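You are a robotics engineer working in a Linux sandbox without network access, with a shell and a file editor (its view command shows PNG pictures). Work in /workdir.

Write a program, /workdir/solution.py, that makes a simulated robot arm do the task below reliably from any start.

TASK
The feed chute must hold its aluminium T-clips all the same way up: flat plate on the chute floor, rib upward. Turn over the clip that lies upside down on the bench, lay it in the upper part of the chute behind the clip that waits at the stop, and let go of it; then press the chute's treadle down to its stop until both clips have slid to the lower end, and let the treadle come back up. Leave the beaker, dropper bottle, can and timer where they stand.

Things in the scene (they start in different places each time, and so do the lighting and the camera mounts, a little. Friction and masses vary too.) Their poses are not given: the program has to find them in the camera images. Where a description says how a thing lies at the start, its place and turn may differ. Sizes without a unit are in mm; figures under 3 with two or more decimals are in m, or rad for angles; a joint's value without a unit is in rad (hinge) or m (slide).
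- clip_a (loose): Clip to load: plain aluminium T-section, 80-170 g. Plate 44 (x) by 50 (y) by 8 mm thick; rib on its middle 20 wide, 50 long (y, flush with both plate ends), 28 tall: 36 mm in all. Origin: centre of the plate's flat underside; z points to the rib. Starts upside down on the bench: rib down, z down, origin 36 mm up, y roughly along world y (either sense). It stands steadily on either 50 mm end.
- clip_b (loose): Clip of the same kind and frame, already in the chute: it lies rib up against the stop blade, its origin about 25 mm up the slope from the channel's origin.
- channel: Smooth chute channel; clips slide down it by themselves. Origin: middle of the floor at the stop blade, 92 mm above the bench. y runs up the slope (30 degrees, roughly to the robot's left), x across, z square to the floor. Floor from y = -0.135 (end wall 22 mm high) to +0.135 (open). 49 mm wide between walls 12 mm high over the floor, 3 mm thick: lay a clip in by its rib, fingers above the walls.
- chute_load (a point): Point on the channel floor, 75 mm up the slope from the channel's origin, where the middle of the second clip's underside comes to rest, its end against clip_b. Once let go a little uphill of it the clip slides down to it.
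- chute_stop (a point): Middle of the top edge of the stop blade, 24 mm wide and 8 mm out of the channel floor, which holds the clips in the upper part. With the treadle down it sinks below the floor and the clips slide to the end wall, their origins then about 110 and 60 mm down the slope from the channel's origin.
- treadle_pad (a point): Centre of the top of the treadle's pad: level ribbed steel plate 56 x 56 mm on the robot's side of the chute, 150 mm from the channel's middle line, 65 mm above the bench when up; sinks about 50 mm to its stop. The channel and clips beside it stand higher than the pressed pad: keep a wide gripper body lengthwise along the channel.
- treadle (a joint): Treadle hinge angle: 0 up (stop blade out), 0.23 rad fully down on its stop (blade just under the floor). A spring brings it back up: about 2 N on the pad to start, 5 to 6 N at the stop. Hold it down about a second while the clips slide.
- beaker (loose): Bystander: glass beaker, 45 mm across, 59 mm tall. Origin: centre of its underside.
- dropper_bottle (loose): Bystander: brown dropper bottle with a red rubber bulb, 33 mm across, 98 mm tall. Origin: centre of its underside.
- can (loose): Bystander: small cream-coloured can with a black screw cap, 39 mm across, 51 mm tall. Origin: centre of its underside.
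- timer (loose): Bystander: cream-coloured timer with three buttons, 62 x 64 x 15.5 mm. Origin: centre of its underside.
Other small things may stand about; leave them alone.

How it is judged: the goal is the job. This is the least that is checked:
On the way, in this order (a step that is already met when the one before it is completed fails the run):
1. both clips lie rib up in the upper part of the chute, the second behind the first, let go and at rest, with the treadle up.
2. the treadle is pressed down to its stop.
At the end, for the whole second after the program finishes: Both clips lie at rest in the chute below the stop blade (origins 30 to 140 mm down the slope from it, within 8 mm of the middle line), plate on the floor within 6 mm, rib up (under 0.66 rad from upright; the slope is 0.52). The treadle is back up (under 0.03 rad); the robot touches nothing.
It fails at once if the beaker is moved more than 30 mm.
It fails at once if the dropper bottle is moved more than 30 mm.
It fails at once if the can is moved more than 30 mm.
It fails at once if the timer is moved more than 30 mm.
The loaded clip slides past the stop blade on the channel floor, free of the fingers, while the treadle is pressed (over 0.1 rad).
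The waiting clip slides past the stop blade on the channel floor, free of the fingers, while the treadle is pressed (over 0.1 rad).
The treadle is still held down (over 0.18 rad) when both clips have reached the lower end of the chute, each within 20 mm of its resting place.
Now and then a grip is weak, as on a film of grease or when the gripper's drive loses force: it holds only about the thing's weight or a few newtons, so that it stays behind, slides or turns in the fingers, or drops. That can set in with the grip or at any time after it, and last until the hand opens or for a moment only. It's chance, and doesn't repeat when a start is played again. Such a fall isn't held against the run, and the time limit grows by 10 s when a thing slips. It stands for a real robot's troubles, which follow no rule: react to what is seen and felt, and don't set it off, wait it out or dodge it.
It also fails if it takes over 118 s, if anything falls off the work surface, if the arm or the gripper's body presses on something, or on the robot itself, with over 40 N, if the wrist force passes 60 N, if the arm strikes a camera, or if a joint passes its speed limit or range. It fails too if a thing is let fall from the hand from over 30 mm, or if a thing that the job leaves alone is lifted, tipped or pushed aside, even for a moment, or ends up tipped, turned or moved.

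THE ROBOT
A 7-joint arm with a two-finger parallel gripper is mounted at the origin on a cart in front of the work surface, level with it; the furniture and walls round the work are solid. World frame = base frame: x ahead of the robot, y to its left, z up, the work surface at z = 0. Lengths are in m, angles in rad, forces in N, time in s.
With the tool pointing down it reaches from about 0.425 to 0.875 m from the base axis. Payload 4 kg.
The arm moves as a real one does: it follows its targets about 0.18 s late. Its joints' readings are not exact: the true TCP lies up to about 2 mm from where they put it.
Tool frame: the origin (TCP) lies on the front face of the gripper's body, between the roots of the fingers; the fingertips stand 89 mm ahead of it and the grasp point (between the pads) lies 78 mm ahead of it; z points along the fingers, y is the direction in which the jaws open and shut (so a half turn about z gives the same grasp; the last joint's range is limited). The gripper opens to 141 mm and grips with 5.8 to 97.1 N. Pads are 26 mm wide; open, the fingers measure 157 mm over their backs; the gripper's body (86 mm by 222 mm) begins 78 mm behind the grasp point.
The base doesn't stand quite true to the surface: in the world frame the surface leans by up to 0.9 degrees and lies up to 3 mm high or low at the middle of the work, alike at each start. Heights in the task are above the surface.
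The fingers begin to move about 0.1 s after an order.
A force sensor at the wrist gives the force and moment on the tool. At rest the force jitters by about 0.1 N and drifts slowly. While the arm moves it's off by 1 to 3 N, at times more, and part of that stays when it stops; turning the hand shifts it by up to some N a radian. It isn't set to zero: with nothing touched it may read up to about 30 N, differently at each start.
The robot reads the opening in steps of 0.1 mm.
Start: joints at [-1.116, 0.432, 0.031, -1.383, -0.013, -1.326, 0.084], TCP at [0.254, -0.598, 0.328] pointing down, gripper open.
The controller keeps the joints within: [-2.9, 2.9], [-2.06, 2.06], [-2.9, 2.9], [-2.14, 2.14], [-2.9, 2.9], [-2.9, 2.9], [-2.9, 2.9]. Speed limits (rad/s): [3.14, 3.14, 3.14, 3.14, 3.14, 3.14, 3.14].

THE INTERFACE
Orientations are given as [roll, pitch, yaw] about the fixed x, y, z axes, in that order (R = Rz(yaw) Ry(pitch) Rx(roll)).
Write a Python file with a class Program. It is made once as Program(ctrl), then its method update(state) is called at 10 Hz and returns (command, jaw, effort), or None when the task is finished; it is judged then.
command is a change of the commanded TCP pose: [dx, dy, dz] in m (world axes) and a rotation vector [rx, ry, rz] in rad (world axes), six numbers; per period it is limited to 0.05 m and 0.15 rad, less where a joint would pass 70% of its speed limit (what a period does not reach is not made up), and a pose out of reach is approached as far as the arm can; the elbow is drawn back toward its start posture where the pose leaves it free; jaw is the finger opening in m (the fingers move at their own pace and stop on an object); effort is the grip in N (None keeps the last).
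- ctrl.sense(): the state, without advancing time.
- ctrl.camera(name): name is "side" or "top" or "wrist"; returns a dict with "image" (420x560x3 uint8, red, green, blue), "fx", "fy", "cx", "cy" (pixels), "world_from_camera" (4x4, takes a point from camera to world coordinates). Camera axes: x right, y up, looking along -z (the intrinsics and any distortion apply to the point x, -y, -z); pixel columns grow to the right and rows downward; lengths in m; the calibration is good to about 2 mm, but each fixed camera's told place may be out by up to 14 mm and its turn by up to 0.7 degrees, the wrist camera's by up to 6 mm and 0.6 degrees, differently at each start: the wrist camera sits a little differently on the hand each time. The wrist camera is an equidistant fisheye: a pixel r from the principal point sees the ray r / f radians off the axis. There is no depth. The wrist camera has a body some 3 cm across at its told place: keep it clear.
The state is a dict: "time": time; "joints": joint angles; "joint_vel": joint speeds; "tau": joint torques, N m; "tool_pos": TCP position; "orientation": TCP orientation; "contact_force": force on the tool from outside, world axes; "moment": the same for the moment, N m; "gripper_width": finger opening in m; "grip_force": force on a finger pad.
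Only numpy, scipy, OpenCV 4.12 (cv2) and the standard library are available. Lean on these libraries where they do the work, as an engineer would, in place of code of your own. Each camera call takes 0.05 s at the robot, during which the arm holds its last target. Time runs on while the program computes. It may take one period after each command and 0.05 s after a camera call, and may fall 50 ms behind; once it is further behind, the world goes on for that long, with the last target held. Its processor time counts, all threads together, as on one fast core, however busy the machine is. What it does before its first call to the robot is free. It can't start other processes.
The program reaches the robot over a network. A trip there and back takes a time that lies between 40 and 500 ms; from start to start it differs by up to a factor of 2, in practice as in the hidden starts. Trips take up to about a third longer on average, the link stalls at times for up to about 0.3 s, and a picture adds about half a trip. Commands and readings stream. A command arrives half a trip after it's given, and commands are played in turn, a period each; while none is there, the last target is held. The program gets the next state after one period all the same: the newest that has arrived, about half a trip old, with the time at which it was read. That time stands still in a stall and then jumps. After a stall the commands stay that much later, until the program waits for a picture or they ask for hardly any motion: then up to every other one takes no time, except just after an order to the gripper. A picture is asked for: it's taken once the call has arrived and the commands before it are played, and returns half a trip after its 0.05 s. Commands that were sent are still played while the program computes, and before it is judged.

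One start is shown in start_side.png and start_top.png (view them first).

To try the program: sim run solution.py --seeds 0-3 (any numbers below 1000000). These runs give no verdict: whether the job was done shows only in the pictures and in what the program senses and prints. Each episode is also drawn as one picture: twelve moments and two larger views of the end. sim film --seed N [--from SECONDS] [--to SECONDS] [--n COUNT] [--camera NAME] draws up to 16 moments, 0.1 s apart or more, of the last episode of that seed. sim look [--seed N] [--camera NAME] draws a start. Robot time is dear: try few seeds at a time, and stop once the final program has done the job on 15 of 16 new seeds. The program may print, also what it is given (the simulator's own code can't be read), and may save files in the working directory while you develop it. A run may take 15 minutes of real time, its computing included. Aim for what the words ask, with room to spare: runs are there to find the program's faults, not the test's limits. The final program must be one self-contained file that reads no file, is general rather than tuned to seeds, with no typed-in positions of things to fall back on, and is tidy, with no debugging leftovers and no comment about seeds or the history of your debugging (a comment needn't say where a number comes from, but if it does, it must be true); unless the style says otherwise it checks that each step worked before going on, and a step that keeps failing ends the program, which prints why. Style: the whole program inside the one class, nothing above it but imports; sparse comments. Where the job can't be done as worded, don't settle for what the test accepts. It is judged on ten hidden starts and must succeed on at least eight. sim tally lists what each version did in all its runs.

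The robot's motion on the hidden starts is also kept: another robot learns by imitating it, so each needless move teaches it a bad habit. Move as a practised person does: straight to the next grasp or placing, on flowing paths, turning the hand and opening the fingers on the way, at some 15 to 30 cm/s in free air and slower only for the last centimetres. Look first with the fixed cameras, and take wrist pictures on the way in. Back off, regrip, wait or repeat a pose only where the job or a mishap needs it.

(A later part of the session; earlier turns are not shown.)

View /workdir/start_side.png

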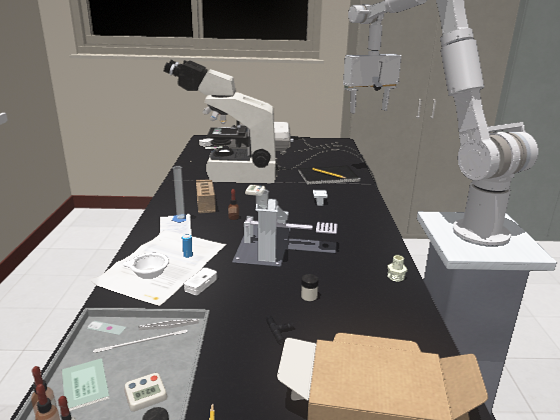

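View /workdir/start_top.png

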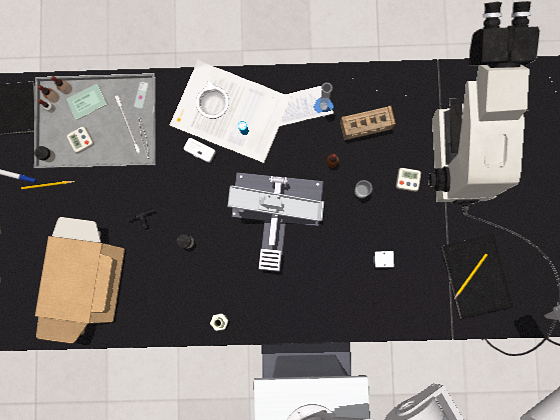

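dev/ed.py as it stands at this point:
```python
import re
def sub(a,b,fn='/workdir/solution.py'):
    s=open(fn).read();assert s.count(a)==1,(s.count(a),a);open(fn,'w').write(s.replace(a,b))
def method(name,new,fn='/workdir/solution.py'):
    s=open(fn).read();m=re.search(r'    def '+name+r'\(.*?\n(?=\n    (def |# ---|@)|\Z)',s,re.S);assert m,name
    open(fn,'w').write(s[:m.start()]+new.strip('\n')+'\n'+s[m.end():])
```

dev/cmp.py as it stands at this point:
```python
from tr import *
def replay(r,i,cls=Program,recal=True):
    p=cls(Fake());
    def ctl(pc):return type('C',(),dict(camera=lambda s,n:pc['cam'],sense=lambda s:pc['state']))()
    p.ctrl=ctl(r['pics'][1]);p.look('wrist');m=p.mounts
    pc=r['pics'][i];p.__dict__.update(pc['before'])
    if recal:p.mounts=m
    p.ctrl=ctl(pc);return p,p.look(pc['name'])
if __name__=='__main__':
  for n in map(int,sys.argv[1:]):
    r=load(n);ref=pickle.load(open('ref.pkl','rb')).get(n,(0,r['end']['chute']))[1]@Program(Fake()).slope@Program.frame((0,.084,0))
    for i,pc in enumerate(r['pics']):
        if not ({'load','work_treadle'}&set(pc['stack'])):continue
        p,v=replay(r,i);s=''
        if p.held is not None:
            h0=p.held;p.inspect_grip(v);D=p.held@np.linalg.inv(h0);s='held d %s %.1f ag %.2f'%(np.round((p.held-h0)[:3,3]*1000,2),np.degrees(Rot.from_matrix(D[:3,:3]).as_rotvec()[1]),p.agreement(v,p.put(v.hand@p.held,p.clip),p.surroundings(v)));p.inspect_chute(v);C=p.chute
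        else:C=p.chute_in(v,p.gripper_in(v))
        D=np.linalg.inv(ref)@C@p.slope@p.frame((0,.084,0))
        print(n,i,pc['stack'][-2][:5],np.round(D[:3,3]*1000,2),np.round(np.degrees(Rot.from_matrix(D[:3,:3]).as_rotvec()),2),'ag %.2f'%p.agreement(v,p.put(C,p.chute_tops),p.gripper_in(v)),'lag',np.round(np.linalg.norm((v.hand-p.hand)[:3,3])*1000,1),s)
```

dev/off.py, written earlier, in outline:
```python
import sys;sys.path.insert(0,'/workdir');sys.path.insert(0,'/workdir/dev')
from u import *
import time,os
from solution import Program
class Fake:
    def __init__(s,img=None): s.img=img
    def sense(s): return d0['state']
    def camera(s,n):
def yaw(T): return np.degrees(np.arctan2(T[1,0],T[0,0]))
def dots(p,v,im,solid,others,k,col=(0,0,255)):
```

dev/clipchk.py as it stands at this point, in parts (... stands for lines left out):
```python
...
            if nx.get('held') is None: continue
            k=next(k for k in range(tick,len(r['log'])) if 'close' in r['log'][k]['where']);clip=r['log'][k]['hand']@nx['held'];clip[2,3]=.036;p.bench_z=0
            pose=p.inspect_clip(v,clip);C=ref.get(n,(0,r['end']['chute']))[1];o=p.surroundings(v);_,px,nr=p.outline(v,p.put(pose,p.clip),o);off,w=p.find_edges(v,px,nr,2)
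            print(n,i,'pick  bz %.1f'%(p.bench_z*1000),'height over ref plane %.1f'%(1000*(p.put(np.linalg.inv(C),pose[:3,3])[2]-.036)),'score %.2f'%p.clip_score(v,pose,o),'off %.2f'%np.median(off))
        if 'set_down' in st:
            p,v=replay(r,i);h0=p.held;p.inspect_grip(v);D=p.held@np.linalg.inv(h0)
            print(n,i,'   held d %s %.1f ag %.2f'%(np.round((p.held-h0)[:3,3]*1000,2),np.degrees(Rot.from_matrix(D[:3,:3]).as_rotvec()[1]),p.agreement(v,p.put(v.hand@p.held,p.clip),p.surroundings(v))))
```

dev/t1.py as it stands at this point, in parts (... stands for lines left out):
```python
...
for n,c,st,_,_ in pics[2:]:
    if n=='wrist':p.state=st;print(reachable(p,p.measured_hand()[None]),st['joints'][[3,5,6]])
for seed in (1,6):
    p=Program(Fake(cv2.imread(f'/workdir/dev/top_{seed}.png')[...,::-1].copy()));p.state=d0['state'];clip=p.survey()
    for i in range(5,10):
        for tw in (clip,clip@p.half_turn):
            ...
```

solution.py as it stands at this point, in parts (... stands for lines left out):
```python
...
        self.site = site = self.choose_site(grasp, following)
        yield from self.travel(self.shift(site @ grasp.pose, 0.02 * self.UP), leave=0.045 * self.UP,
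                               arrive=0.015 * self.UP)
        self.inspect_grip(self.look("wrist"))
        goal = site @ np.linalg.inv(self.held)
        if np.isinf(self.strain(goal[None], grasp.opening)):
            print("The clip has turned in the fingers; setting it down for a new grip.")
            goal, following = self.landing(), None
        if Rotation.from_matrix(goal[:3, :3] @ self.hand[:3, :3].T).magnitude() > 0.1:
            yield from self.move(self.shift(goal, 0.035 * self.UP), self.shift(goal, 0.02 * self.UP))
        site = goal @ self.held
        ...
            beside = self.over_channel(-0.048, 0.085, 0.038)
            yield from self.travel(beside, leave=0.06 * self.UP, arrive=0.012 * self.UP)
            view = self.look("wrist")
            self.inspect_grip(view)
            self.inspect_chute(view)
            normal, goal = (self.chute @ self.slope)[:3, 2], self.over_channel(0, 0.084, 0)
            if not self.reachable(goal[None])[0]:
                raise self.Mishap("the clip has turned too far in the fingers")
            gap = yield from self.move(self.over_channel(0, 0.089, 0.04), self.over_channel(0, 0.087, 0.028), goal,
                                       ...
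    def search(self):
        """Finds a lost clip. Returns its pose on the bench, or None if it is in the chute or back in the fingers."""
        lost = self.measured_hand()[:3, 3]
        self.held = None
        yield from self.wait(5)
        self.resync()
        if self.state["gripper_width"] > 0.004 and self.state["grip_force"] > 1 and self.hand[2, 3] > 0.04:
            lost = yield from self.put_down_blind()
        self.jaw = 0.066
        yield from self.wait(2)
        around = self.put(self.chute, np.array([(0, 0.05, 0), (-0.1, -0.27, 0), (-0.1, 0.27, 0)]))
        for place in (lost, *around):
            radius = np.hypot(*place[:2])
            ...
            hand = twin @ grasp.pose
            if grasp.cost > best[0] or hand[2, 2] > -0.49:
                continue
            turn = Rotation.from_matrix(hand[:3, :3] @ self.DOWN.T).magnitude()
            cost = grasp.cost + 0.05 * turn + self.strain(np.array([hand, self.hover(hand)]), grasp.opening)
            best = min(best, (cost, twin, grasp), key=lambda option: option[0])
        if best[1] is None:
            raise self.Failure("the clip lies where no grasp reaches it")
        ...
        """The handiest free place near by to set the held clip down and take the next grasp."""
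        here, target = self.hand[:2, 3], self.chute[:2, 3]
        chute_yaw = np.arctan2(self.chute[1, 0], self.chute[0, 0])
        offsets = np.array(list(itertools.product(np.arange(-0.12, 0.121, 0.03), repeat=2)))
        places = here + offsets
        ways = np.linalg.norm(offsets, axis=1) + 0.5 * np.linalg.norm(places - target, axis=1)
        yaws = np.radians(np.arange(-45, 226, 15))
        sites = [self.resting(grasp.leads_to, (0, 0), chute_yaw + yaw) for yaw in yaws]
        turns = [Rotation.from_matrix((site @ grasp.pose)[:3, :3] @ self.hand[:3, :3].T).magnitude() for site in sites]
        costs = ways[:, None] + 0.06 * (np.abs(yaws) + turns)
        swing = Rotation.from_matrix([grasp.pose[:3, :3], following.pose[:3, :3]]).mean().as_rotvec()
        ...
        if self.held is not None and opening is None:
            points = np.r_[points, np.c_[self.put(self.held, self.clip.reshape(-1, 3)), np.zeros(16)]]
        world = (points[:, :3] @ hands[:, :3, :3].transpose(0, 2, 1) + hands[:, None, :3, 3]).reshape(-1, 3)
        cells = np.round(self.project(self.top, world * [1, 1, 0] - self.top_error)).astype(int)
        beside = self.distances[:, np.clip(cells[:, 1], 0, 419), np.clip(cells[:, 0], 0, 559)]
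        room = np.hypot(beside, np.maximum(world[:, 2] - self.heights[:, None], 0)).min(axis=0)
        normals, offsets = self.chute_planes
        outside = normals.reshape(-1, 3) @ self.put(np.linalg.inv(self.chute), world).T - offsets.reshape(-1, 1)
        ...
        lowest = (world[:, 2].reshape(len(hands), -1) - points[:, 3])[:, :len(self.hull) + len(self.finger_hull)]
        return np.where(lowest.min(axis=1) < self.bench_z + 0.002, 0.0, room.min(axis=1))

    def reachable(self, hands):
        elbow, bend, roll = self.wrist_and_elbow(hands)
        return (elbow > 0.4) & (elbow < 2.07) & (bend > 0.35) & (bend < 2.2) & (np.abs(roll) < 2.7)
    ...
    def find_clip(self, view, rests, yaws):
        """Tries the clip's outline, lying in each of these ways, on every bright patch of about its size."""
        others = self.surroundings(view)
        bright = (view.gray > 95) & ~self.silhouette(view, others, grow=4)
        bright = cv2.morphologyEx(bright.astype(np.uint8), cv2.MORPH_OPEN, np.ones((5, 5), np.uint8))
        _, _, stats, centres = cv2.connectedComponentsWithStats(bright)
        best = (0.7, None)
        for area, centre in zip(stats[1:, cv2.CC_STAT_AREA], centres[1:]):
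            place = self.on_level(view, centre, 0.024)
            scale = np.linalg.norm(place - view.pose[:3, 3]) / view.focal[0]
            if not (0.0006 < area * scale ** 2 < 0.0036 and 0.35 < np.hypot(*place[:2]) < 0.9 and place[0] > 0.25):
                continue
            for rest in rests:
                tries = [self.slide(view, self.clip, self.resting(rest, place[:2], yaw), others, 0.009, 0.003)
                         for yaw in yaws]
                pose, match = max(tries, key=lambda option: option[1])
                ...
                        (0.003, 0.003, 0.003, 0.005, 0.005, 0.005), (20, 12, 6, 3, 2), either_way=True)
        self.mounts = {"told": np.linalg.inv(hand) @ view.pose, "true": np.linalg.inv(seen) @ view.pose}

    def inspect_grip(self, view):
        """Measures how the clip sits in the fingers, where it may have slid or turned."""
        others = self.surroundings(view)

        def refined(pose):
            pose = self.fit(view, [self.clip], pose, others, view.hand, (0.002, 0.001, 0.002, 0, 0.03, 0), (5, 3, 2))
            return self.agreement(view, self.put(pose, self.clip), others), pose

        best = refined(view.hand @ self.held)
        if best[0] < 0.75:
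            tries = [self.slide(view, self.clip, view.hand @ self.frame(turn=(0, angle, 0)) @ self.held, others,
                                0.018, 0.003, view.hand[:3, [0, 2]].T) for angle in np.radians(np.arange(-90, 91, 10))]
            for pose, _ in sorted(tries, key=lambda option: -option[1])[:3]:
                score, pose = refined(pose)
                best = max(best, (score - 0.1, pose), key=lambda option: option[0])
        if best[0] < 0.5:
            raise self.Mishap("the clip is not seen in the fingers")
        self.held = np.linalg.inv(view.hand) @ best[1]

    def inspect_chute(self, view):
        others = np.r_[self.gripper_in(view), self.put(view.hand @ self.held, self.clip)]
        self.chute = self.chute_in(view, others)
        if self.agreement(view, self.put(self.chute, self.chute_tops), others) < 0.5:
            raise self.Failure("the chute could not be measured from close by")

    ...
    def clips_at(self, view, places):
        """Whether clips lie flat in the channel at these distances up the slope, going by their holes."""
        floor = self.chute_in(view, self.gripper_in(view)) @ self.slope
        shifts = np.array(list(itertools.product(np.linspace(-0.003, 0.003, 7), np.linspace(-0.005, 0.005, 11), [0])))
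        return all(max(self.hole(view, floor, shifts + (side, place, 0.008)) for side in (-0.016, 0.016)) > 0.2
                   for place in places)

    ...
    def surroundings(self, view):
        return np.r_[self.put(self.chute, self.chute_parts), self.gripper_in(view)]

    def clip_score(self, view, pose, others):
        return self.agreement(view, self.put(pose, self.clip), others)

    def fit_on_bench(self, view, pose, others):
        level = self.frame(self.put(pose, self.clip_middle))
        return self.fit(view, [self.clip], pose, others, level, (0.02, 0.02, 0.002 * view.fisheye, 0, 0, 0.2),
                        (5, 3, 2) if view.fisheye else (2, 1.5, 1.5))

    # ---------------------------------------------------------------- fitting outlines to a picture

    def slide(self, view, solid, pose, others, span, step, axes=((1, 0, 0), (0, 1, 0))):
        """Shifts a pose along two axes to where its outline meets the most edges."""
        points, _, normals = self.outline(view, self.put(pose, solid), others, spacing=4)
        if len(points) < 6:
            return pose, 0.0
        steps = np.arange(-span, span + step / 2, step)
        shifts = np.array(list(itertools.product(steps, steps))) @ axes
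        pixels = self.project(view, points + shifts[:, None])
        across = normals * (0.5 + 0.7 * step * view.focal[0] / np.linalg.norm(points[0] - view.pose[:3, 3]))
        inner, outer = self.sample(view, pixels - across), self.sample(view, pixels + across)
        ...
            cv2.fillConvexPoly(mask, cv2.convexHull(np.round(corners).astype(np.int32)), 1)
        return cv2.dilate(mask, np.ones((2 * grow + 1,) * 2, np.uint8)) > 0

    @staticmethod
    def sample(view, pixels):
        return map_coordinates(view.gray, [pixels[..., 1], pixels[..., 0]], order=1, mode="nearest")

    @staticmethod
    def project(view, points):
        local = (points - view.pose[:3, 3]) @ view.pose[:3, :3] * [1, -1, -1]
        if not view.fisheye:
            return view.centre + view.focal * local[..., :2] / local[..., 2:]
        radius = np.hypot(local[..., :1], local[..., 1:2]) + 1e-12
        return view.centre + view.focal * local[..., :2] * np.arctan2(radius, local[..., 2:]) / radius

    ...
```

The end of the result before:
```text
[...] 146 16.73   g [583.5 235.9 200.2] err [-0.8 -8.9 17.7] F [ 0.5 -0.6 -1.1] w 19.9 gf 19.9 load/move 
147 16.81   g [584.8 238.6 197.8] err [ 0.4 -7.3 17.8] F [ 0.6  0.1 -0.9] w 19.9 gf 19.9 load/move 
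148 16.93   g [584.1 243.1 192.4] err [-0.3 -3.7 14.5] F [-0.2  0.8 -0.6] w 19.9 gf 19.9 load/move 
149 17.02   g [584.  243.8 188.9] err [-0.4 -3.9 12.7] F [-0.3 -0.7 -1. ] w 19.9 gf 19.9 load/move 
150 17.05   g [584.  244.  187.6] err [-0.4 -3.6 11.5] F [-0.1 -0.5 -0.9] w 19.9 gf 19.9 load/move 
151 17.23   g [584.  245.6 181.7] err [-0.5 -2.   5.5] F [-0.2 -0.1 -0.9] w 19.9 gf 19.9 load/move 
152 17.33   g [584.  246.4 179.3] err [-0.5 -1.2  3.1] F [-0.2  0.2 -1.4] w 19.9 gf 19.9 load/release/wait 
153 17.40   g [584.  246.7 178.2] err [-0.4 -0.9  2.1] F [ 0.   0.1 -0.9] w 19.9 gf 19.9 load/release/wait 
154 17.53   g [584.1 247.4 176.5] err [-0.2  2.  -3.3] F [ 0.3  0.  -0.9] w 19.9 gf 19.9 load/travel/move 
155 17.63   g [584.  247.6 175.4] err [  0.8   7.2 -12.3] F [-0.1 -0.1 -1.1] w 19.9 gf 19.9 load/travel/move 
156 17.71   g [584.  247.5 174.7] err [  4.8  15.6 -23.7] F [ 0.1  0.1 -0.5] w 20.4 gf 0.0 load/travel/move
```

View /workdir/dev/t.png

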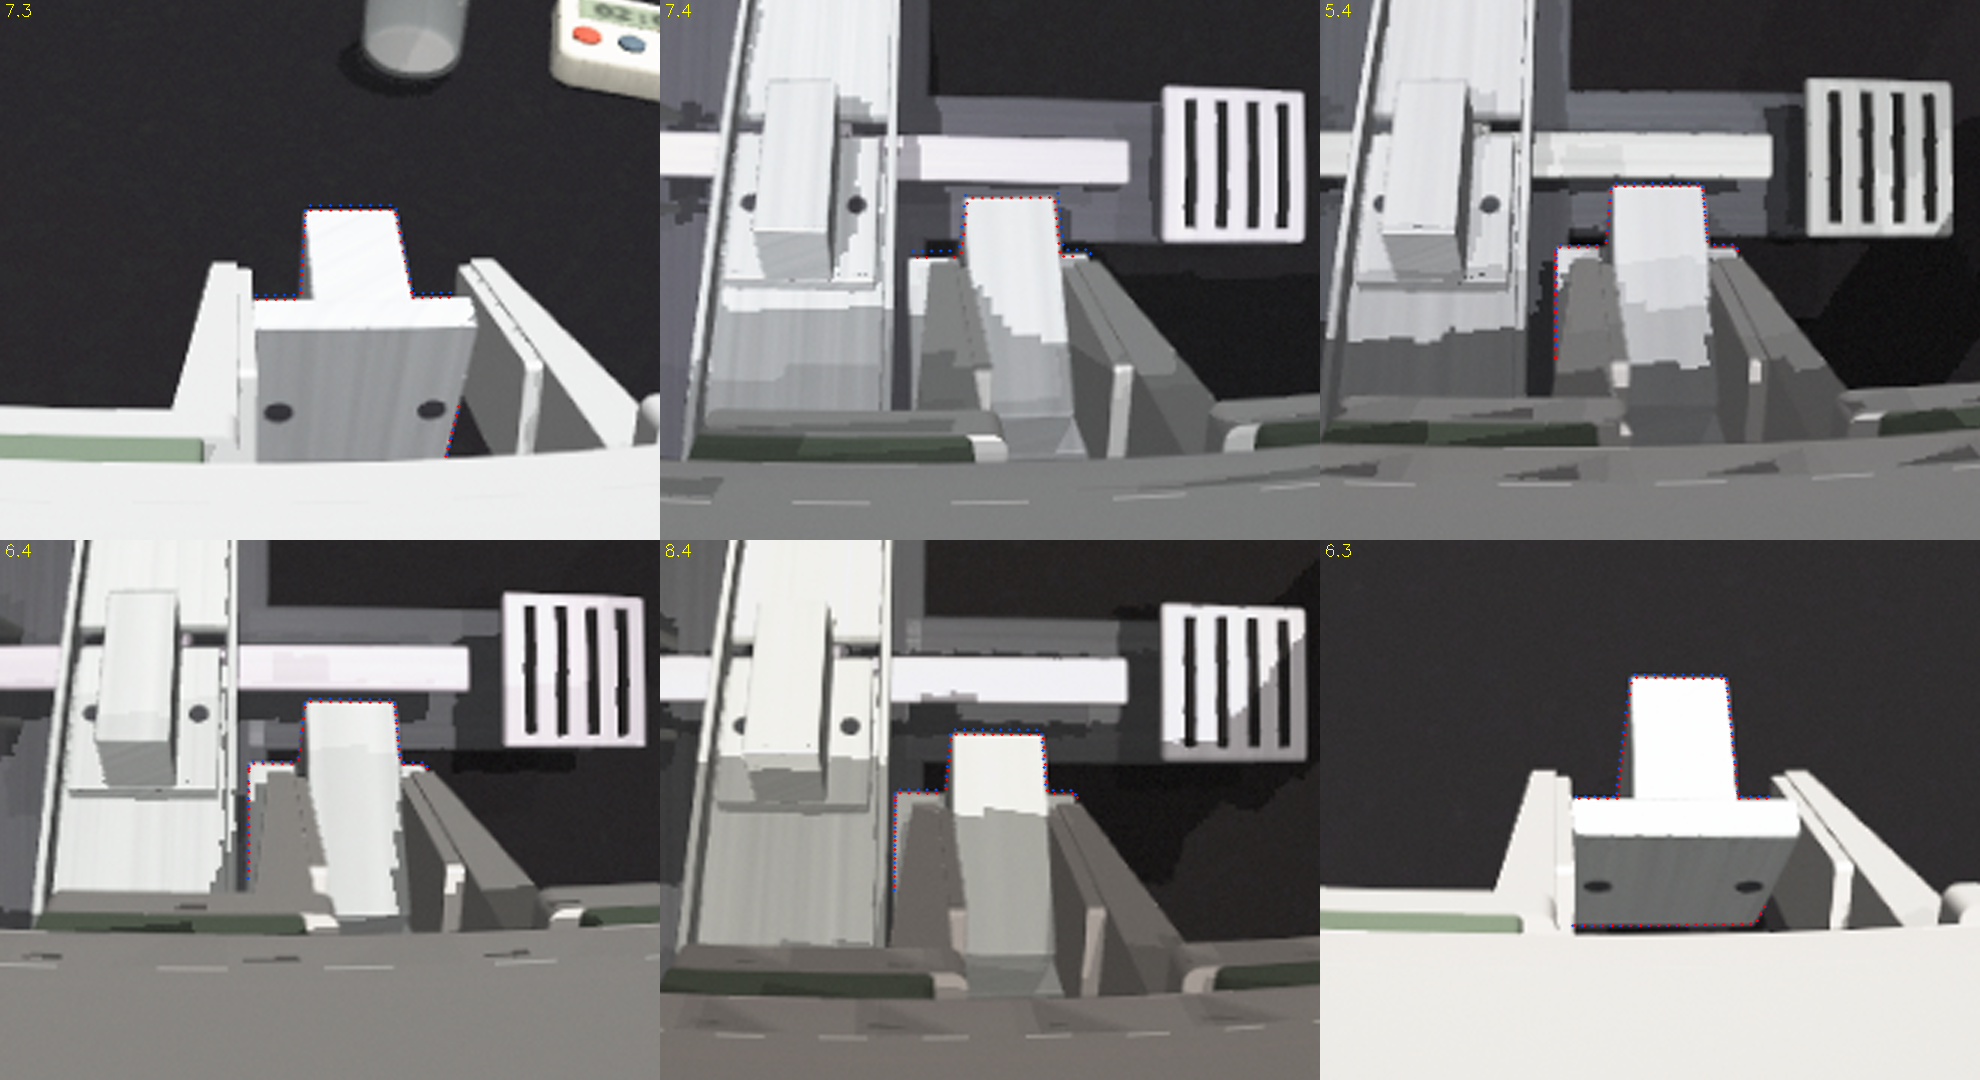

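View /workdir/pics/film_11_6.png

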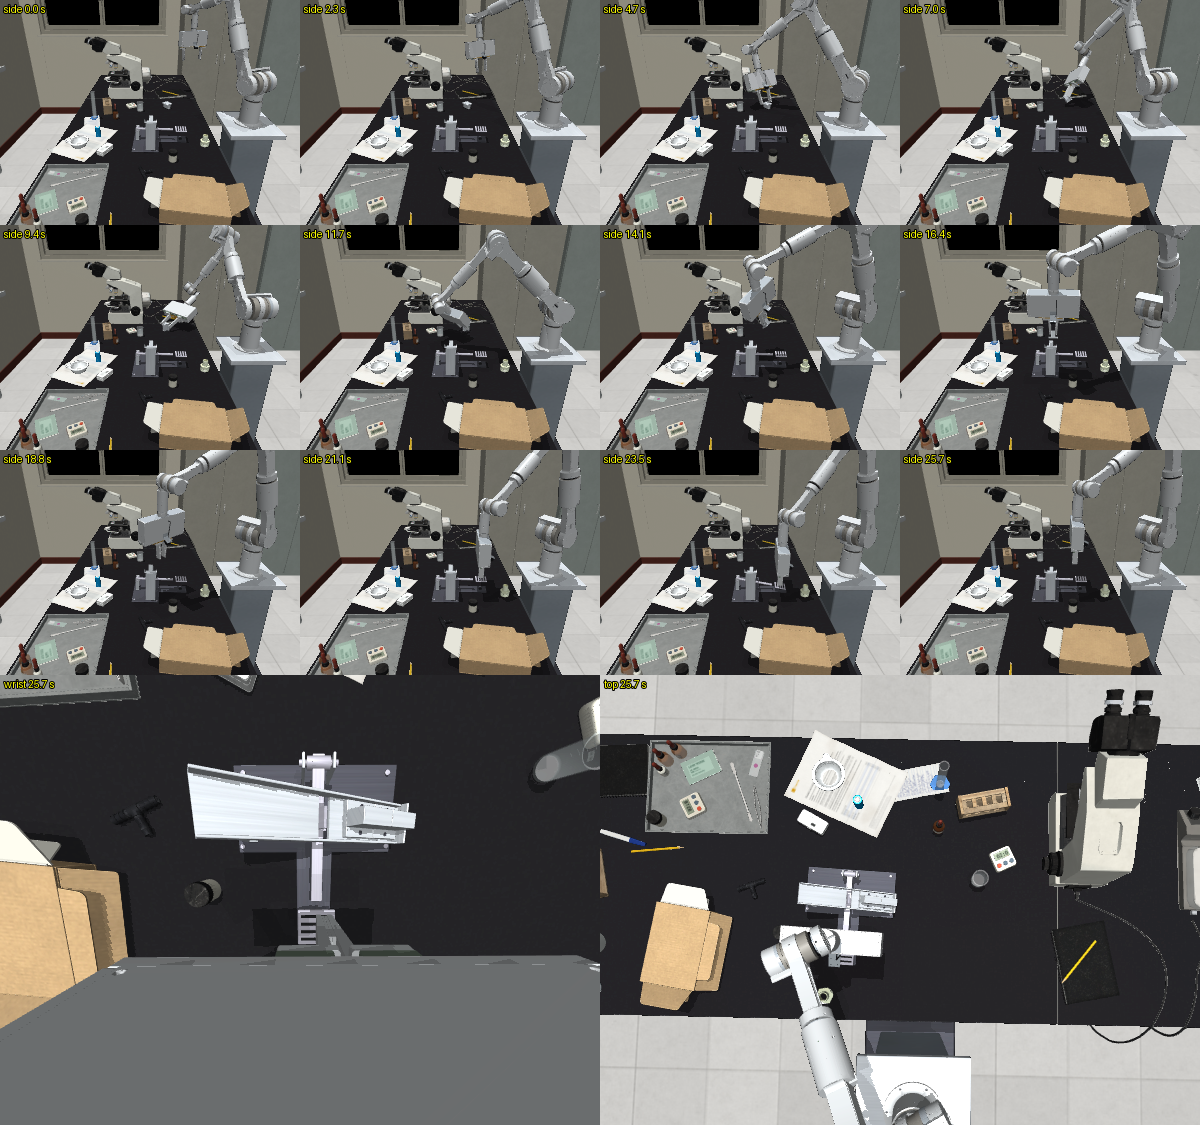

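```bash
cd /workdir/dev; export OMP_NUM_THREADS=1; cat > e8.py <<'E'
from ed import *
method('inspect_grip','''
    def inspect_grip(self, view):
        """Measures how the clip sits in the fingers. Returns whether it has turned in them."""
        others, expected = self.surroundings(view), view.hand @ self.held

        def refined(pose, depth):
            pose = self.fit(view, [self.clip], pose, others, view.hand, (0.002, 0.0005, depth, 0, 0.02, 0), (5, 3, 2))
            return self.agreement(view, self.put(pose, self.clip), others), pose

        # Depth shows poorly, so it is left nearly as gripped unless the outline does not fit that way.
        best = refined(expected, 0.0004)
        if best[0] < 0.72:
            tries = [self.slide(view, self.clip, view.hand @ self.frame(turn=(0, angle, 0)) @ self.held, others,
                                0.018, 0.003, view.hand[:3, [0, 2]].T) for angle in np.radians(np.arange(-90, 91, 10))]
            for pose in [best[1]] + [pose for pose, _ in sorted(tries, key=lambda option: -option[1])[:3]]:
                score, pose = refined(pose, 0.002)
                moved = np.linalg.norm((pose - expected)[:3, 3]) + 0.02 * self.angle_between(pose, expected)
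                best = max(best, (score - 0.1 - 3 * moved, pose), key=lambda option: option[0])
        if best[0] < 0.45:
            raise self.Mishap("the clip is not seen in the fingers")
        self.held = np.linalg.inv(view.hand) @ best[1]
        return self.angle_between(best[1], expected) > 0.1
''')
sub('''        self.inspect_grip(self.look("wrist"))
''','''        turned = self.inspect_grip(self.look("wrist"))
''')
sub("        if np.isinf(self.strain(goal[None], grasp.opening)):","        if turned and np.isinf(self.strain(goal[None], grasp.opening)):")
sub("        if Rotation.from_matrix(goal[:3, :3] @ self.hand[:3, :3].T).magnitude() > 0.1:","        if turned:")
sub('''            self.inspect_grip(view)
            self.inspect_chute(view)
''','''            self.inspect_chute(view)
            turned = self.inspect_grip(view)
''')
sub("            if not self.reachable(goal[None])[0]:","            if turned and not self.reachable(goal[None])[0]:")
sub('''            turn = Rotation.from_matrix(hand[:3, :3] @ self.DOWN.T).magnitude()
            cost = grasp.cost + 0.05 * turn + self.strain(np.array([hand, self.hover(hand)]), grasp.opening)
''','''            cost = (grasp.cost + 0.05 * self.angle_between(hand, self.downward)
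                    + self.strain(np.array([hand, self.hover(hand)]), grasp.opening))
''')
sub("[Rotation.from_matrix((site @ grasp.pose)[:3, :3] @ self.hand[:3, :3].T).magnitude() for site in sites]","[self.angle_between(site @ grasp.pose, self.hand) for site in sites]")
sub('''    @staticmethod
    def shift(''','''    @staticmethod
    def angle_between(pose, other):
        return Rotation.from_matrix(pose[:3, :3] @ other[:3, :3].T).magnitude()

    @staticmethod
    def shift(''')
method('clip_score','''
    def clip_score(self, view, pose, others):
        """How well a pose of the clip explains the picture: its outline and, from close by, its two holes."""
        score = self.agreement(view, self.put(pose, self.clip), others)
        eye = self.put(np.linalg.inv(pose), view.pose[:3, 3])
        if view.fisheye and abs(eye[2]) > 0.3 * np.linalg.norm(eye):
            holes = np.array([(side, 0, 0.0085 if eye[2] > 0 else -0.0005) for side in (-0.016, 0.016)])
            open_to_view = self.cast(view.pose[:3, 3], self.put(pose, holes), np.r_[self.put(pose, self.clip), others]) > 1
            score += sum(0.1 if self.hole(view, pose, spot + self.grid(0.0015, 0.001)) > 0.1 else -0.15
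                         for spot in holes[open_to_view])
        return score
''')
sub('''        shifts = np.array(list(itertools.product(np.linspace(-0.003, 0.003, 7), np.linspace(-0.005, 0.005, 11), [0])))
''','''        shifts = self.grid(0.003, 0.0006) * [1, 1.7, 0]
''')
sub('''        steps = np.arange(-span, span + step / 2, step)
        shifts = np.array(list(itertools.product(steps, steps))) @ axes
''','''        shifts = self.grid(span, step)[:, :2] @ axes
''')
sub("np.array(list(itertools.product(np.arange(-0.12, 0.121, 0.03), repeat=2)))","self.grid(0.12, 0.03)[:, :2]")
sub('''    @staticmethod
    def frame(''','''    @staticmethod
    def grid(span, step):
        steps = np.arange(-span, span + step / 2, step)
        return np.array(list(itertools.product(steps, steps, [0])))

    @staticmethod
    def frame(''')
sub('''        self.held = None
        yield from self.wait(5)
        self.resync()
        if self.state["gripper_width"] > 0.004 and self.state["grip_force"] > 1 and self.hand[2, 3] > 0.04:
            lost = yield from self.put_down_blind()
        self.jaw = 0.066
        yield from self.wait(2)
''','''        held, self.held = self.held, None
        yield from self.wait(5)
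        self.resync()
        if held is not None and self.state["gripper_width"] > 0.004:
            self.held, self.held_width = held, self.state["gripper_width"]
            lost = yield from self.put_down_blind()
        yield from self.release(0.066)
''')
sub('''        bright = (view.gray > 95) & ~self.silhouette(view, others, grow=4)
        bright = cv2.morphologyEx(bright.astype(np.uint8), cv2.MORPH_OPEN, np.ones((5, 5), np.uint8))
        _, _, stats, centres = cv2.connectedComponentsWithStats(bright)
        best = (0.7, None)
        for area, centre in zip(stats[1:, cv2.CC_STAT_AREA], centres[1:]):
            place = self.on_level(view, centre, 0.024)
            scale = np.linalg.norm(place - view.pose[:3, 3]) / view.focal[0]
            if not (0.0006 < area * scale ** 2 < 0.0036 and 0.35 < np.hypot(*place[:2]) < 0.9 and place[0] > 0.25):
                continue
            for rest in rests:
''','''        hidden = self.silhouette(view, others, grow=3)
        places = []
        for level in (85, 150):
            bright = ((view.gray > level) & ~hidden).astype(np.uint8)
            _, _, stats, centres = cv2.connectedComponentsWithStats(
                cv2.morphologyEx(bright, cv2.MORPH_OPEN, np.ones((5, 5), np.uint8)))
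            for area, centre in zip(stats[1:, cv2.CC_STAT_AREA], centres[1:]):
                place = self.on_level(view, centre, 0.024)
                area = area * (np.linalg.norm(place - view.pose[:3, 3]) / view.focal[0]) ** 2
                if (0.0006 < area < 0.0036 and 0.35 < np.hypot(*place[:2]) < 0.9 and place[0] > 0.25
                        and all(np.linalg.norm(place - other) > 0.006 for other in places)
                        and (view is self.top or self.beside_things(place[None])[1, 0] > 0)):
                    places.append(place)
        best = (0.7, None)
        for place in places:
            for rest in rests:
''')
sub('''        cells = np.round(self.project(self.top, world * [1, 1, 0] - self.top_error)).astype(int)
        beside = self.distances[:, np.clip(cells[:, 1], 0, 419), np.clip(cells[:, 0], 0, 559)]
        room = np.hypot(beside, np.maximum(''','''        room = np.hypot(self.beside_things(world), np.maximum(''')
sub('''    def reachable(self''','''    def beside_things(self, points):
        """Level distances of points from the things of each height."""
        cells = np.round(self.project(self.top, points * [1, 1, 0] - self.top_error)).astype(int)
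        return self.distances[:, np.clip(cells[:, 1], 0, 419), np.clip(cells[:, 0], 0, 559)]

    def reachable(self''')
E
python3 e8.py; python3 cmp.py 0 1 2 3 4 5 6 7 8 | grep held | cut -c1-4,70-; python3 clipchk.py 0 1 2 3 4 5 6 7 8
cd ..; for s in $(seq 12 71); do p=$(sim look --seed $s --camera top | awk '{print $2}'); mv $p dev/top_$s.png; done
cat > dev/dry.py <<'E'
from off import *
class Dry(Program):
    def look(s,n): return super().look(n) if s.chute is None else None
    def inspect_clip(s,v,c): return c
    def inspect_grip(s,v): return False
    def inspect_chute(s,v): pass
    def clips_at(s,v,p): return True
    def treadle_is_up(s,v): return True
    def close(s,c,g): s.w=g.width; s.used.append([i for i,x in enumerate(s.grasps) if x is g][0]); yield from super().close(c,g)
def dry(seed):
    p=Dry(Fake(cv2.imread(f'/workdir/dev/top_{seed}.png')[...,::-1].copy()));p.used=[];p.w=0;st=dict(d0['state']);H=[];room=[];cpu=0
    while True:
        t=time.process_time();r=p.update(st) if 0 else None
        p.state=st
        try: next(p.script)
        except StopIteration: msg='';break
        except p.Failure as e: msg=str(e);break
        if H:cpu=max(cpu,time.process_time()-t)
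        T=p.hand@p.pads_to_tcp;H.append(p.hand);g=p.script;w=[]
        while g is not None and hasattr(g,'gi_code'):w.append(g.gi_code.co_name);g=g.gi_yieldfrom
        if 'load' not in w and 'press' not in w: room.append(p.clearance(p.hand[None],None if p.held is not None else .066)[0])
        st=dict(st,tool_pos=T[:3,3],orientation=Rot.from_matrix(T[:3,:3]).as_euler('xyz'),gripper_width=max(p.jaw,p.w),grip_force=20,contact_force=np.array([0,0,12.*('press'==w[-1] and p.hand[2,3]<.03)]))
    if not H: print(seed,msg);return
    e,b,r=p.wrist_and_elbow(np.array(H))
    print(seed,'grasps',p.used,'site yaw %4d'%(yaw(p.site)-yaw(p.chute)),'T %.1f'%(len(H)/10),'elbow %.2f bend %.2f..%.2f roll %.2f..%.2f'%(e.max(),b.min(),b.max(),r.min(),r.max()),'droll %.2f'%abs(np.diff(r)).max(),'room %.3f'%min(room),'lean %.2f'%p.pad_lean,'cpu %.2f'%cpu,msg)
if __name__=='__main__':
    for s in range(int(sys.argv[1]),int(sys.argv[2])):dry(s)
E
cd dev; python3 dry.py 0 72
```

```text
0 4 d d [1.41 0.37 0.09] 0.1 ag 0.91
1 4 [-1.3  -0.3  -4.01] 0.6 ag 0.95
2 4 d d [-2.99  0.06 -0.03] 0.6 ag 0.74
3 5 [-2.37  0.29 -0.35] -0.3 ag 0.93
3 6  [-0.06 -0.17 -0.57] -1.3 ag 0.94
4 6 d d [-1.02  0.17 -0.03] 0.3 ag 0.89
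5 4 .06 -0.11] 0.5 ag 0.90
6 4 .13  0.14] 0.2 ag 0.88
7 4 0.34  0.38] 0.5 ag 0.84
8 4 .16 -0.18] 0.6 ag 0.94
0 2 pick  bz -1.8 height over ref plane 0.5 score 1.20 off -0.01
1 2 pick  bz -2.7 height over ref plane -0.2 score 1.20 off 0.01
1 3    held d [-2.4   0.51 -0.08] -0.2 ag 0.97
2 2 pick  bz -3.4 height over ref plane -1.2 score 1.19 off 0.00
2 3    held d [-0.27  0.52 -1.76] 0.0 ag 0.97
3 2 pick  bz -2.6 height over ref plane 1.3 score 1.20 off 0.00
3 3    held d [-0.63  0.01 -0.5 ] -0.3 ag 0.98
3 4    held d [-4.02  0.16 -0.57] -0.4 ag 0.98
4 2 pick  bz -3.7 height over ref plane -0.8 score 1.18 off -0.02
4 3    held d [-4.65  0.34 -1.89] -12.2 ag 0.85
4 4 pick  bz -2.6 height over ref plane 0.2 score 1.19 off 0.01
4 5    held d [ 2.21  0.42 -2.6 ] 0.5 ag 0.89
5 2 pick  bz -2.9 height over ref plane 0.1 score 1.20 off -0.02
5 3    held d [-0.45  0.21  1.2 ] 0.1 ag 0.93
6 2 pick  bz -1.9 height over ref plane -0.2 score 1.18 off -0.03
6 3    held d [-1.1   0.51  2.31] 0.2 ag 0.89
7 2 pick  bz -3.0 height over ref plane 0.6 score 1.20 off -0.02
7 3    held d [-1.09  0.02  0.38] -0.0 ag 0.95
8 2 pick  bz -3.6 height over ref plane -2.2 score 1.19 off -0.00
8 3    held d [-1.    0.52 -0.09] 0.3 ag 0.96
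0 grasps [5, 0] site yaw  -15 T 18.7 elbow 2.04 bend 0.71..1.37 roll 0.09..2.61 droll 0.20 room 0.019 lean 0.00 cpu 0.05 
1 grasps [10, 5, 0] site yaw  -30 T 22.4 elbow 2.05 bend 0.74..1.47 roll -0.01..2.65 droll 0.21 room 0.031 lean 0.04 cpu 0.05 
2 grasps [6, 0] site yaw    0 T 19.1 elbow 1.97 bend 0.74..1.40 roll 0.09..2.67 droll 0.20 room 0.027 lean 0.00 cpu 0.10 
3 grasps [5, 0] site yaw  -29 T 18.5 elbow 2.07 bend 0.72..1.46 roll 0.09..2.69 droll 0.22 room 0.060 lean 0.04 cpu 0.02 
4 grasps [6, 0] site yaw  -14 T 21.2 elbow 2.06 bend 0.73..1.36 roll -0.95..2.67 droll 0.20 room 0.028 lean 0.00 cpu 0.32 
5 grasps [5, 0] site yaw  -15 T 18.4 elbow 2.08 bend 0.72..1.36 roll 0.09..2.67 droll 0.22 room 0.026 lean 0.02 cpu 0.02 
6 grasps [9, 0] site yaw  135 T 19.8 elbow 1.98 bend 0.73..1.50 roll -2.68..2.33 droll 0.22 room 0.027 lean 0.00 cpu 0.27 
7 grasps [5, 0] site yaw  -14 T 19.1 elbow 1.95 bend 0.77..1.48 roll 0.09..2.62 droll 0.20 room 0.011 lean 0.00 cpu 0.06 
8 grasps [5, 0] site yaw  -45 T 18.9 elbow 2.08 bend 0.73..1.39 roll 0.09..2.68 droll 0.22 room 0.051 lean 0.00 cpu 0.02 
9 grasps [5, 0] site yaw  -15 T 18.8 elbow 2.12 bend 0.55..1.35 roll 0.09..2.63 droll 0.23 room 0.027 lean 0.00 cpu 0.03 
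10 grasps [5, 0] site yaw  -30 T 18.5 elbow 2.05 bend 0.70..1.34 roll 0.09..2.69 droll 0.22 room 0.035 lean 0.00 cpu 0.03 
11 grasps [8, 0] site yaw  -29 T 19.4 elbow 1.99 bend 0.73..1.53 roll 0.08..2.68 droll 0.19 room 0.021 lean 0.00 cpu 0.30 
12 grasps [5, 0] site yaw  -15 T 19.0 elbow 2.10 bend 0.71..1.52 roll 0.09..2.69 droll 0.22 room 0.067 lean 0.00 cpu 0.02 
13 grasps [5, 0] site yaw    0 T 19.1 elbow 1.96 bend 0.76..1.51 roll 0.09..2.59 droll 0.20 room 0.029 lean 0.00 cpu 0.03 
14 grasps [6, 0] site yaw  -44 T 20.8 elbow 2.01 bend 0.72..1.39 roll -0.89..2.69 droll 0.21 room 0.019 lean 0.00 cpu 1.17 
15 grasps [5, 0] site yaw  -14 T 18.4 elbow 2.07 bend 0.71..1.45 roll 0.09..2.70 droll 0.22 room 0.032 lean 0.02 cpu 0.03 
16 grasps [5, 0] site yaw  -15 T 18.5 elbow 2.06 bend 0.70..1.44 roll 0.09..2.62 droll 0.20 room 0.031 lean 0.00 cpu 0.02 
17 grasps [5, 0] site yaw  -15 T 19.1 elbow 2.10 bend 0.72..1.61 roll 0.08..2.67 droll 0.22 room 0.064 lean 0.00 cpu 0.04 
18 grasps [9, 0] site yaw  150 T 20.4 elbow 2.07 bend 0.50..1.44 roll -2.63..2.25 droll 0.20 room 0.030 lean 0.02 cpu 0.31 
19 grasps [8, 0] site yaw  -15 T 19.3 elbow 1.88 bend 0.78..1.54 roll 0.09..2.70 droll 0.20 room 0.028 lean 0.00 cpu 0.04 
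20 grasps [5, 0] site yaw  -15 T 18.7 elbow 2.06 bend 0.77..1.53 roll 0.09..2.59 droll 0.20 room 0.023 lean 0.08 cpu 0.06 
21 grasps [5, 0] site yaw  -14 T 20.6 elbow 2.08 bend 0.72..1.39 roll -0.63..2.64 droll 0.20 room 0.032 lean 0.02 cpu 0.02 
22 grasps [5, 0] site yaw  -14 T 18.7 elbow 2.06 bend 0.72..1.45 roll 0.09..2.67 droll 0.22 room 0.036 lean 0.00 cpu 0.04 
23 grasps [5, 0] site yaw  -15 T 19.0 elbow 2.08 bend 0.72..1.47 roll 0.09..2.68 droll 0.22 room 0.029 lean 0.00 cpu 0.02 
24 grasps [5, 0] site yaw  -30 T 20.9 elbow 2.05 bend 0.71..1.32 roll -0.78..2.59 droll 0.19 room 0.022 lean 0.00 cpu 0.15 
25 grasps [5, 0] site yaw  -14 T 18.3 elbow 2.06 bend 0.72..1.45 roll 0.09..2.66 droll 0.22 room 0.032 lean 0.00 cpu 0.04 
26 grasps [8, 0] site yaw  134 T 20.2 elbow 2.07 bend 0.70..1.45 roll -2.66..2.11 droll 0.24 room 0.026 lean 0.08 cpu 0.43 
27 grasps [5, 0] site yaw  -14 T 18.8 elbow 1.97 bend 0.75..1.53 roll 0.09..2.61 droll 0.20 room 0.031 lean 0.00 cpu 0.02 
28 grasps [5, 0] site yaw    0 T 18.8 elbow 2.08 bend 0.71..1.55 roll 0.09..2.65 droll 0.22 room 0.062 lean 0.00 cpu 0.02 
29 grasps [5, 0] site yaw  -15 T 18.6 elbow 2.08 bend 0.72..1.46 roll 0.08..2.67 droll 0.22 room 0.020 lean 0.12 cpu 0.41 
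30 grasps [5, 0] site yaw  -29 T 18.7 elbow 2.07 bend 0.72..1.44 roll 0.09..2.69 droll 0.22 room 0.064 lean 0.04 cpu 0.02 
31 grasps [9, 0] site yaw  -45 T 19.6 elbow 1.99 bend 0.73..1.74 roll 0.08..2.70 droll 0.21 room 0.023 lean 0.00 cpu 0.45 
32 grasps [6, 0] site yaw  -14 T 21.0 elbow 2.04 bend 0.74..1.37 roll -0.93..2.68 droll 0.20 room 0.028 lean 0.00 cpu 0.39 
33 grasps [5, 0] site yaw  -14 T 18.5 elbow 2.09 bend 0.72..1.46 roll 0.09..2.69 droll 0.22 room 0.023 lean 0.06 cpu 0.18 
34 grasps [5, 0] site yaw  -29 T 18.6 elbow 2.07 bend 0.71..1.51 roll 0.09..2.70 droll 0.22 room 0.055 lean 0.02 cpu 0.02 
35 grasps [5, 0] site yaw  -30 T 18.8 elbow 2.05 bend 0.73..1.42 roll 0.09..2.65 droll 0.21 room 0.037 lean 0.00 cpu 0.02 
36 grasps [6, 0] site yaw  -15 T 20.8 elbow 1.97 bend 0.74..1.39 roll -0.92..2.67 droll 0.19 room 0.027 lean 0.00 cpu 0.10 
37 grasps [6, 0] site yaw  -29 T 18.9 elbow 2.06 bend 0.76..1.39 roll 0.09..2.69 droll 0.20 room 0.019 lean 0.10 cpu 0.41 
38 grasps [8, 0] site yaw  -45 T 18.8 elbow 2.02 bend 0.72..1.65 roll 0.09..2.68 droll 0.21 room 0.012 lean 0.00 cpu 0.34 
39 grasps [6, 0] site yaw  -15 T 19.3 elbow 1.91 bend 0.76..1.61 roll 0.08..2.60 droll 0.18 room 0.032 lean 0.00 cpu 0.02 
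40 grasps [5, 0] site yaw  -14 T 18.5 elbow 2.09 bend 0.72..1.33 roll 0.09..2.68 droll 0.22 room 0.055 lean 0.06 cpu 0.04 
41 grasps [8, 0] site yaw  150 T 20.1 elbow 2.05 bend 0.57..1.40 roll -2.56..2.15 droll 0.20 room 0.029 lean 0.00 cpu 0.78 
42 grasps [5, 0] site yaw  -29 T 18.2 elbow 2.06 bend 0.71..1.48 roll 0.08..2.70 droll 0.22 room 0.032 lean 0.00 cpu 0.08 
43 grasps [5, 0] site yaw  -30 T 18.4 elbow 2.05 bend 0.70..1.50 roll 0.06..2.66 droll 0.21 room 0.046 lean 0.00 cpu 0.02 
44 grasps [5, 0] site yaw  -29 T 19.3 elbow 2.06 bend 0.76..1.68 roll 0.09..2.57 droll 0.20 room 0.014 lean 0.06 cpu 0.05 
45 grasps [9, 0] site yaw  120 T 19.8 elbow 2.07 bend 0.70..1.57 roll -2.68..1.94 droll 0.23 room 0.015 lean 0.04 cpu 0.66 
46 grasps [5, 0] site yaw  -15 T 18.6 elbow 2.05 bend 0.70..1.38 roll 0.01..2.60 droll 0.21 room 0.026 lean 0.00 cpu 0.30 
47 grasps [8, 0] site yaw  -30 T 19.7 elbow 1.92 bend 0.76..1.64 roll 0.08..2.68 droll 0.20 room 0.029 lean 0.00 cpu 0.37 
48 grasps [5, 0] site yaw  -30 T 18.6 elbow 2.03 bend 0.72..1.51 roll 0.08..2.68 droll 0.22 room 0.043 lean 0.00 cpu 0.06 
49 grasps [5, 0] site yaw  -14 T 18.4 elbow 2.04 bend 0.72..1.51 roll 0.08..2.67 droll 0.22 room 0.041 lean 0.00 cpu 0.05 
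50 grasps [5, 0] site yaw  -29 T 18.8 elbow 2.06 bend 0.74..1.38 roll 0.09..2.62 droll 0.20 room 0.038 lean 0.04 cpu 0.02 
51 grasps [5, 0] site yaw  -14 T 18.4 elbow 2.06 bend 0.73..1.56 roll 0.09..2.67 droll 0.22 room 0.029 lean 0.00 cpu 0.03 
52 grasps [5, 0] site yaw  -14 T 18.7 elbow 2.06 bend 0.72..1.50 roll 0.09..2.70 droll 0.22 room 0.041 lean 0.00 cpu 0.02 
53 grasps [5, 0] site yaw  -30 T 18.6 elbow 2.13 bend 0.68..1.33 roll 0.09..2.69 droll 0.24 room 0.072 lean 0.00 cpu 0.04 
54 grasps [5, 0] site yaw  -14 T 18.7 elbow 2.07 bend 0.70..1.50 roll 0.09..2.65 droll 0.22 room 0.034 lean 0.00 cpu 0.03 
55 grasps [9, 0] site yaw  150 T 20.4 elbow 1.93 bend 0.75..1.48 roll -2.61..2.38 droll 0.20 room 0.027 lean 0.00 cpu 0.50 
56 grasps [5, 0] site yaw  -29 T 20.8 elbow 2.01 bend 0.73..1.32 roll -0.83..2.56 droll 0.18 room 0.015 lean 0.00 cpu 0.16 
57 grasps [5, 0] site yaw  -14 T 18.6 elbow 2.07 bend 0.73..1.62 roll 0.09..2.63 droll 0.22 room 0.037 lean 0.10 cpu 0.03 
58 grasps [6, 0] site yaw    0 T 19.4 elbow 1.95 bend 0.76..1.44 roll 0.09..2.69 droll 0.20 room 0.029 lean 0.00 cpu 0.20 
59 grasps [5, 0] site yaw  -15 T 19.0 elbow 2.06 bend 0.70..1.52 roll 0.08..2.67 droll 0.22 room 0.022 lean 0.00 cpu 0.26 
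60 grasps [5, 0] site yaw  -45 T 18.6 elbow 2.03 bend 0.73..1.42 roll 0.09..2.68 droll 0.22 room 0.025 lean 0.00 cpu 0.04 
61 grasps [5, 0] site yaw  -30 T 18.5 elbow 2.09 bend 0.72..1.53 roll 0.09..2.68 droll 0.22 room 0.023 lean 0.04 cpu 0.04 
62 grasps [5, 0] site yaw  -29 T 20.7 elbow 1.99 bend 0.73..1.39 roll -0.73..2.65 droll 0.21 room 0.024 lean 0.00 cpu 0.21 
63 grasps [5, 0] site yaw  -15 T 19.0 elbow 2.03 bend 0.72..1.45 roll 0.09..2.67 droll 0.22 room 0.071 lean 0.00 cpu 0.02 
64 grasps [5, 0] site yaw  -14 T 18.6 elbow 2.08 bend 0.71..1.56 roll 0.08..2.69 droll 0.22 room 0.039 lean 0.00 cpu 0.04 
65 grasps [5, 0] site yaw  -15 T 18.8 elbow 2.02 bend 0.71..1.48 roll 0.09..2.66 droll 0.21 room 0.026 lean 0.00 cpu 0.34 
66 grasps [8, 0] site yaw  119 T 20.4 elbow 2.07 bend 0.62..1.65 roll -2.68..2.01 droll 0.28 room 0.027 lean 0.00 cpu 0.80 
67 grasps [5, 0] site yaw  -29 T 18.7 elbow 2.07 bend 0.72..1.43 roll 0.09..2.69 droll 0.22 room 0.011 lean 0.08 cpu 0.81 
68 grasps [8, 0] site yaw  150 T 20.0 elbow 2.08 bend 0.58..1.43 roll -2.62..2.19 droll 0.22 room 0.030 lean 0.00 cpu 0.37 
69 grasps [5, 0] site yaw  -29 T 18.6 elbow 2.06 bend 0.72..1.53 roll 0.08..2.70 droll 0.22 room 0.044 lean 0.08 cpu 0.09 
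70 grasps [6, 0] site yaw  -30 T 19.1 elbow 2.06 bend 0.76..1.55 roll 0.09..2.69 droll 0.20 room 0.008 lean 0.06 cpu 0.15 
71 grasps [6, 0] site yaw  -14 T 19.3 elbow 2.04 bend 0.71..1.57 roll 0.09..2.69 droll 0.21 room 0.020 lean 0.00 cpu 0.08
```

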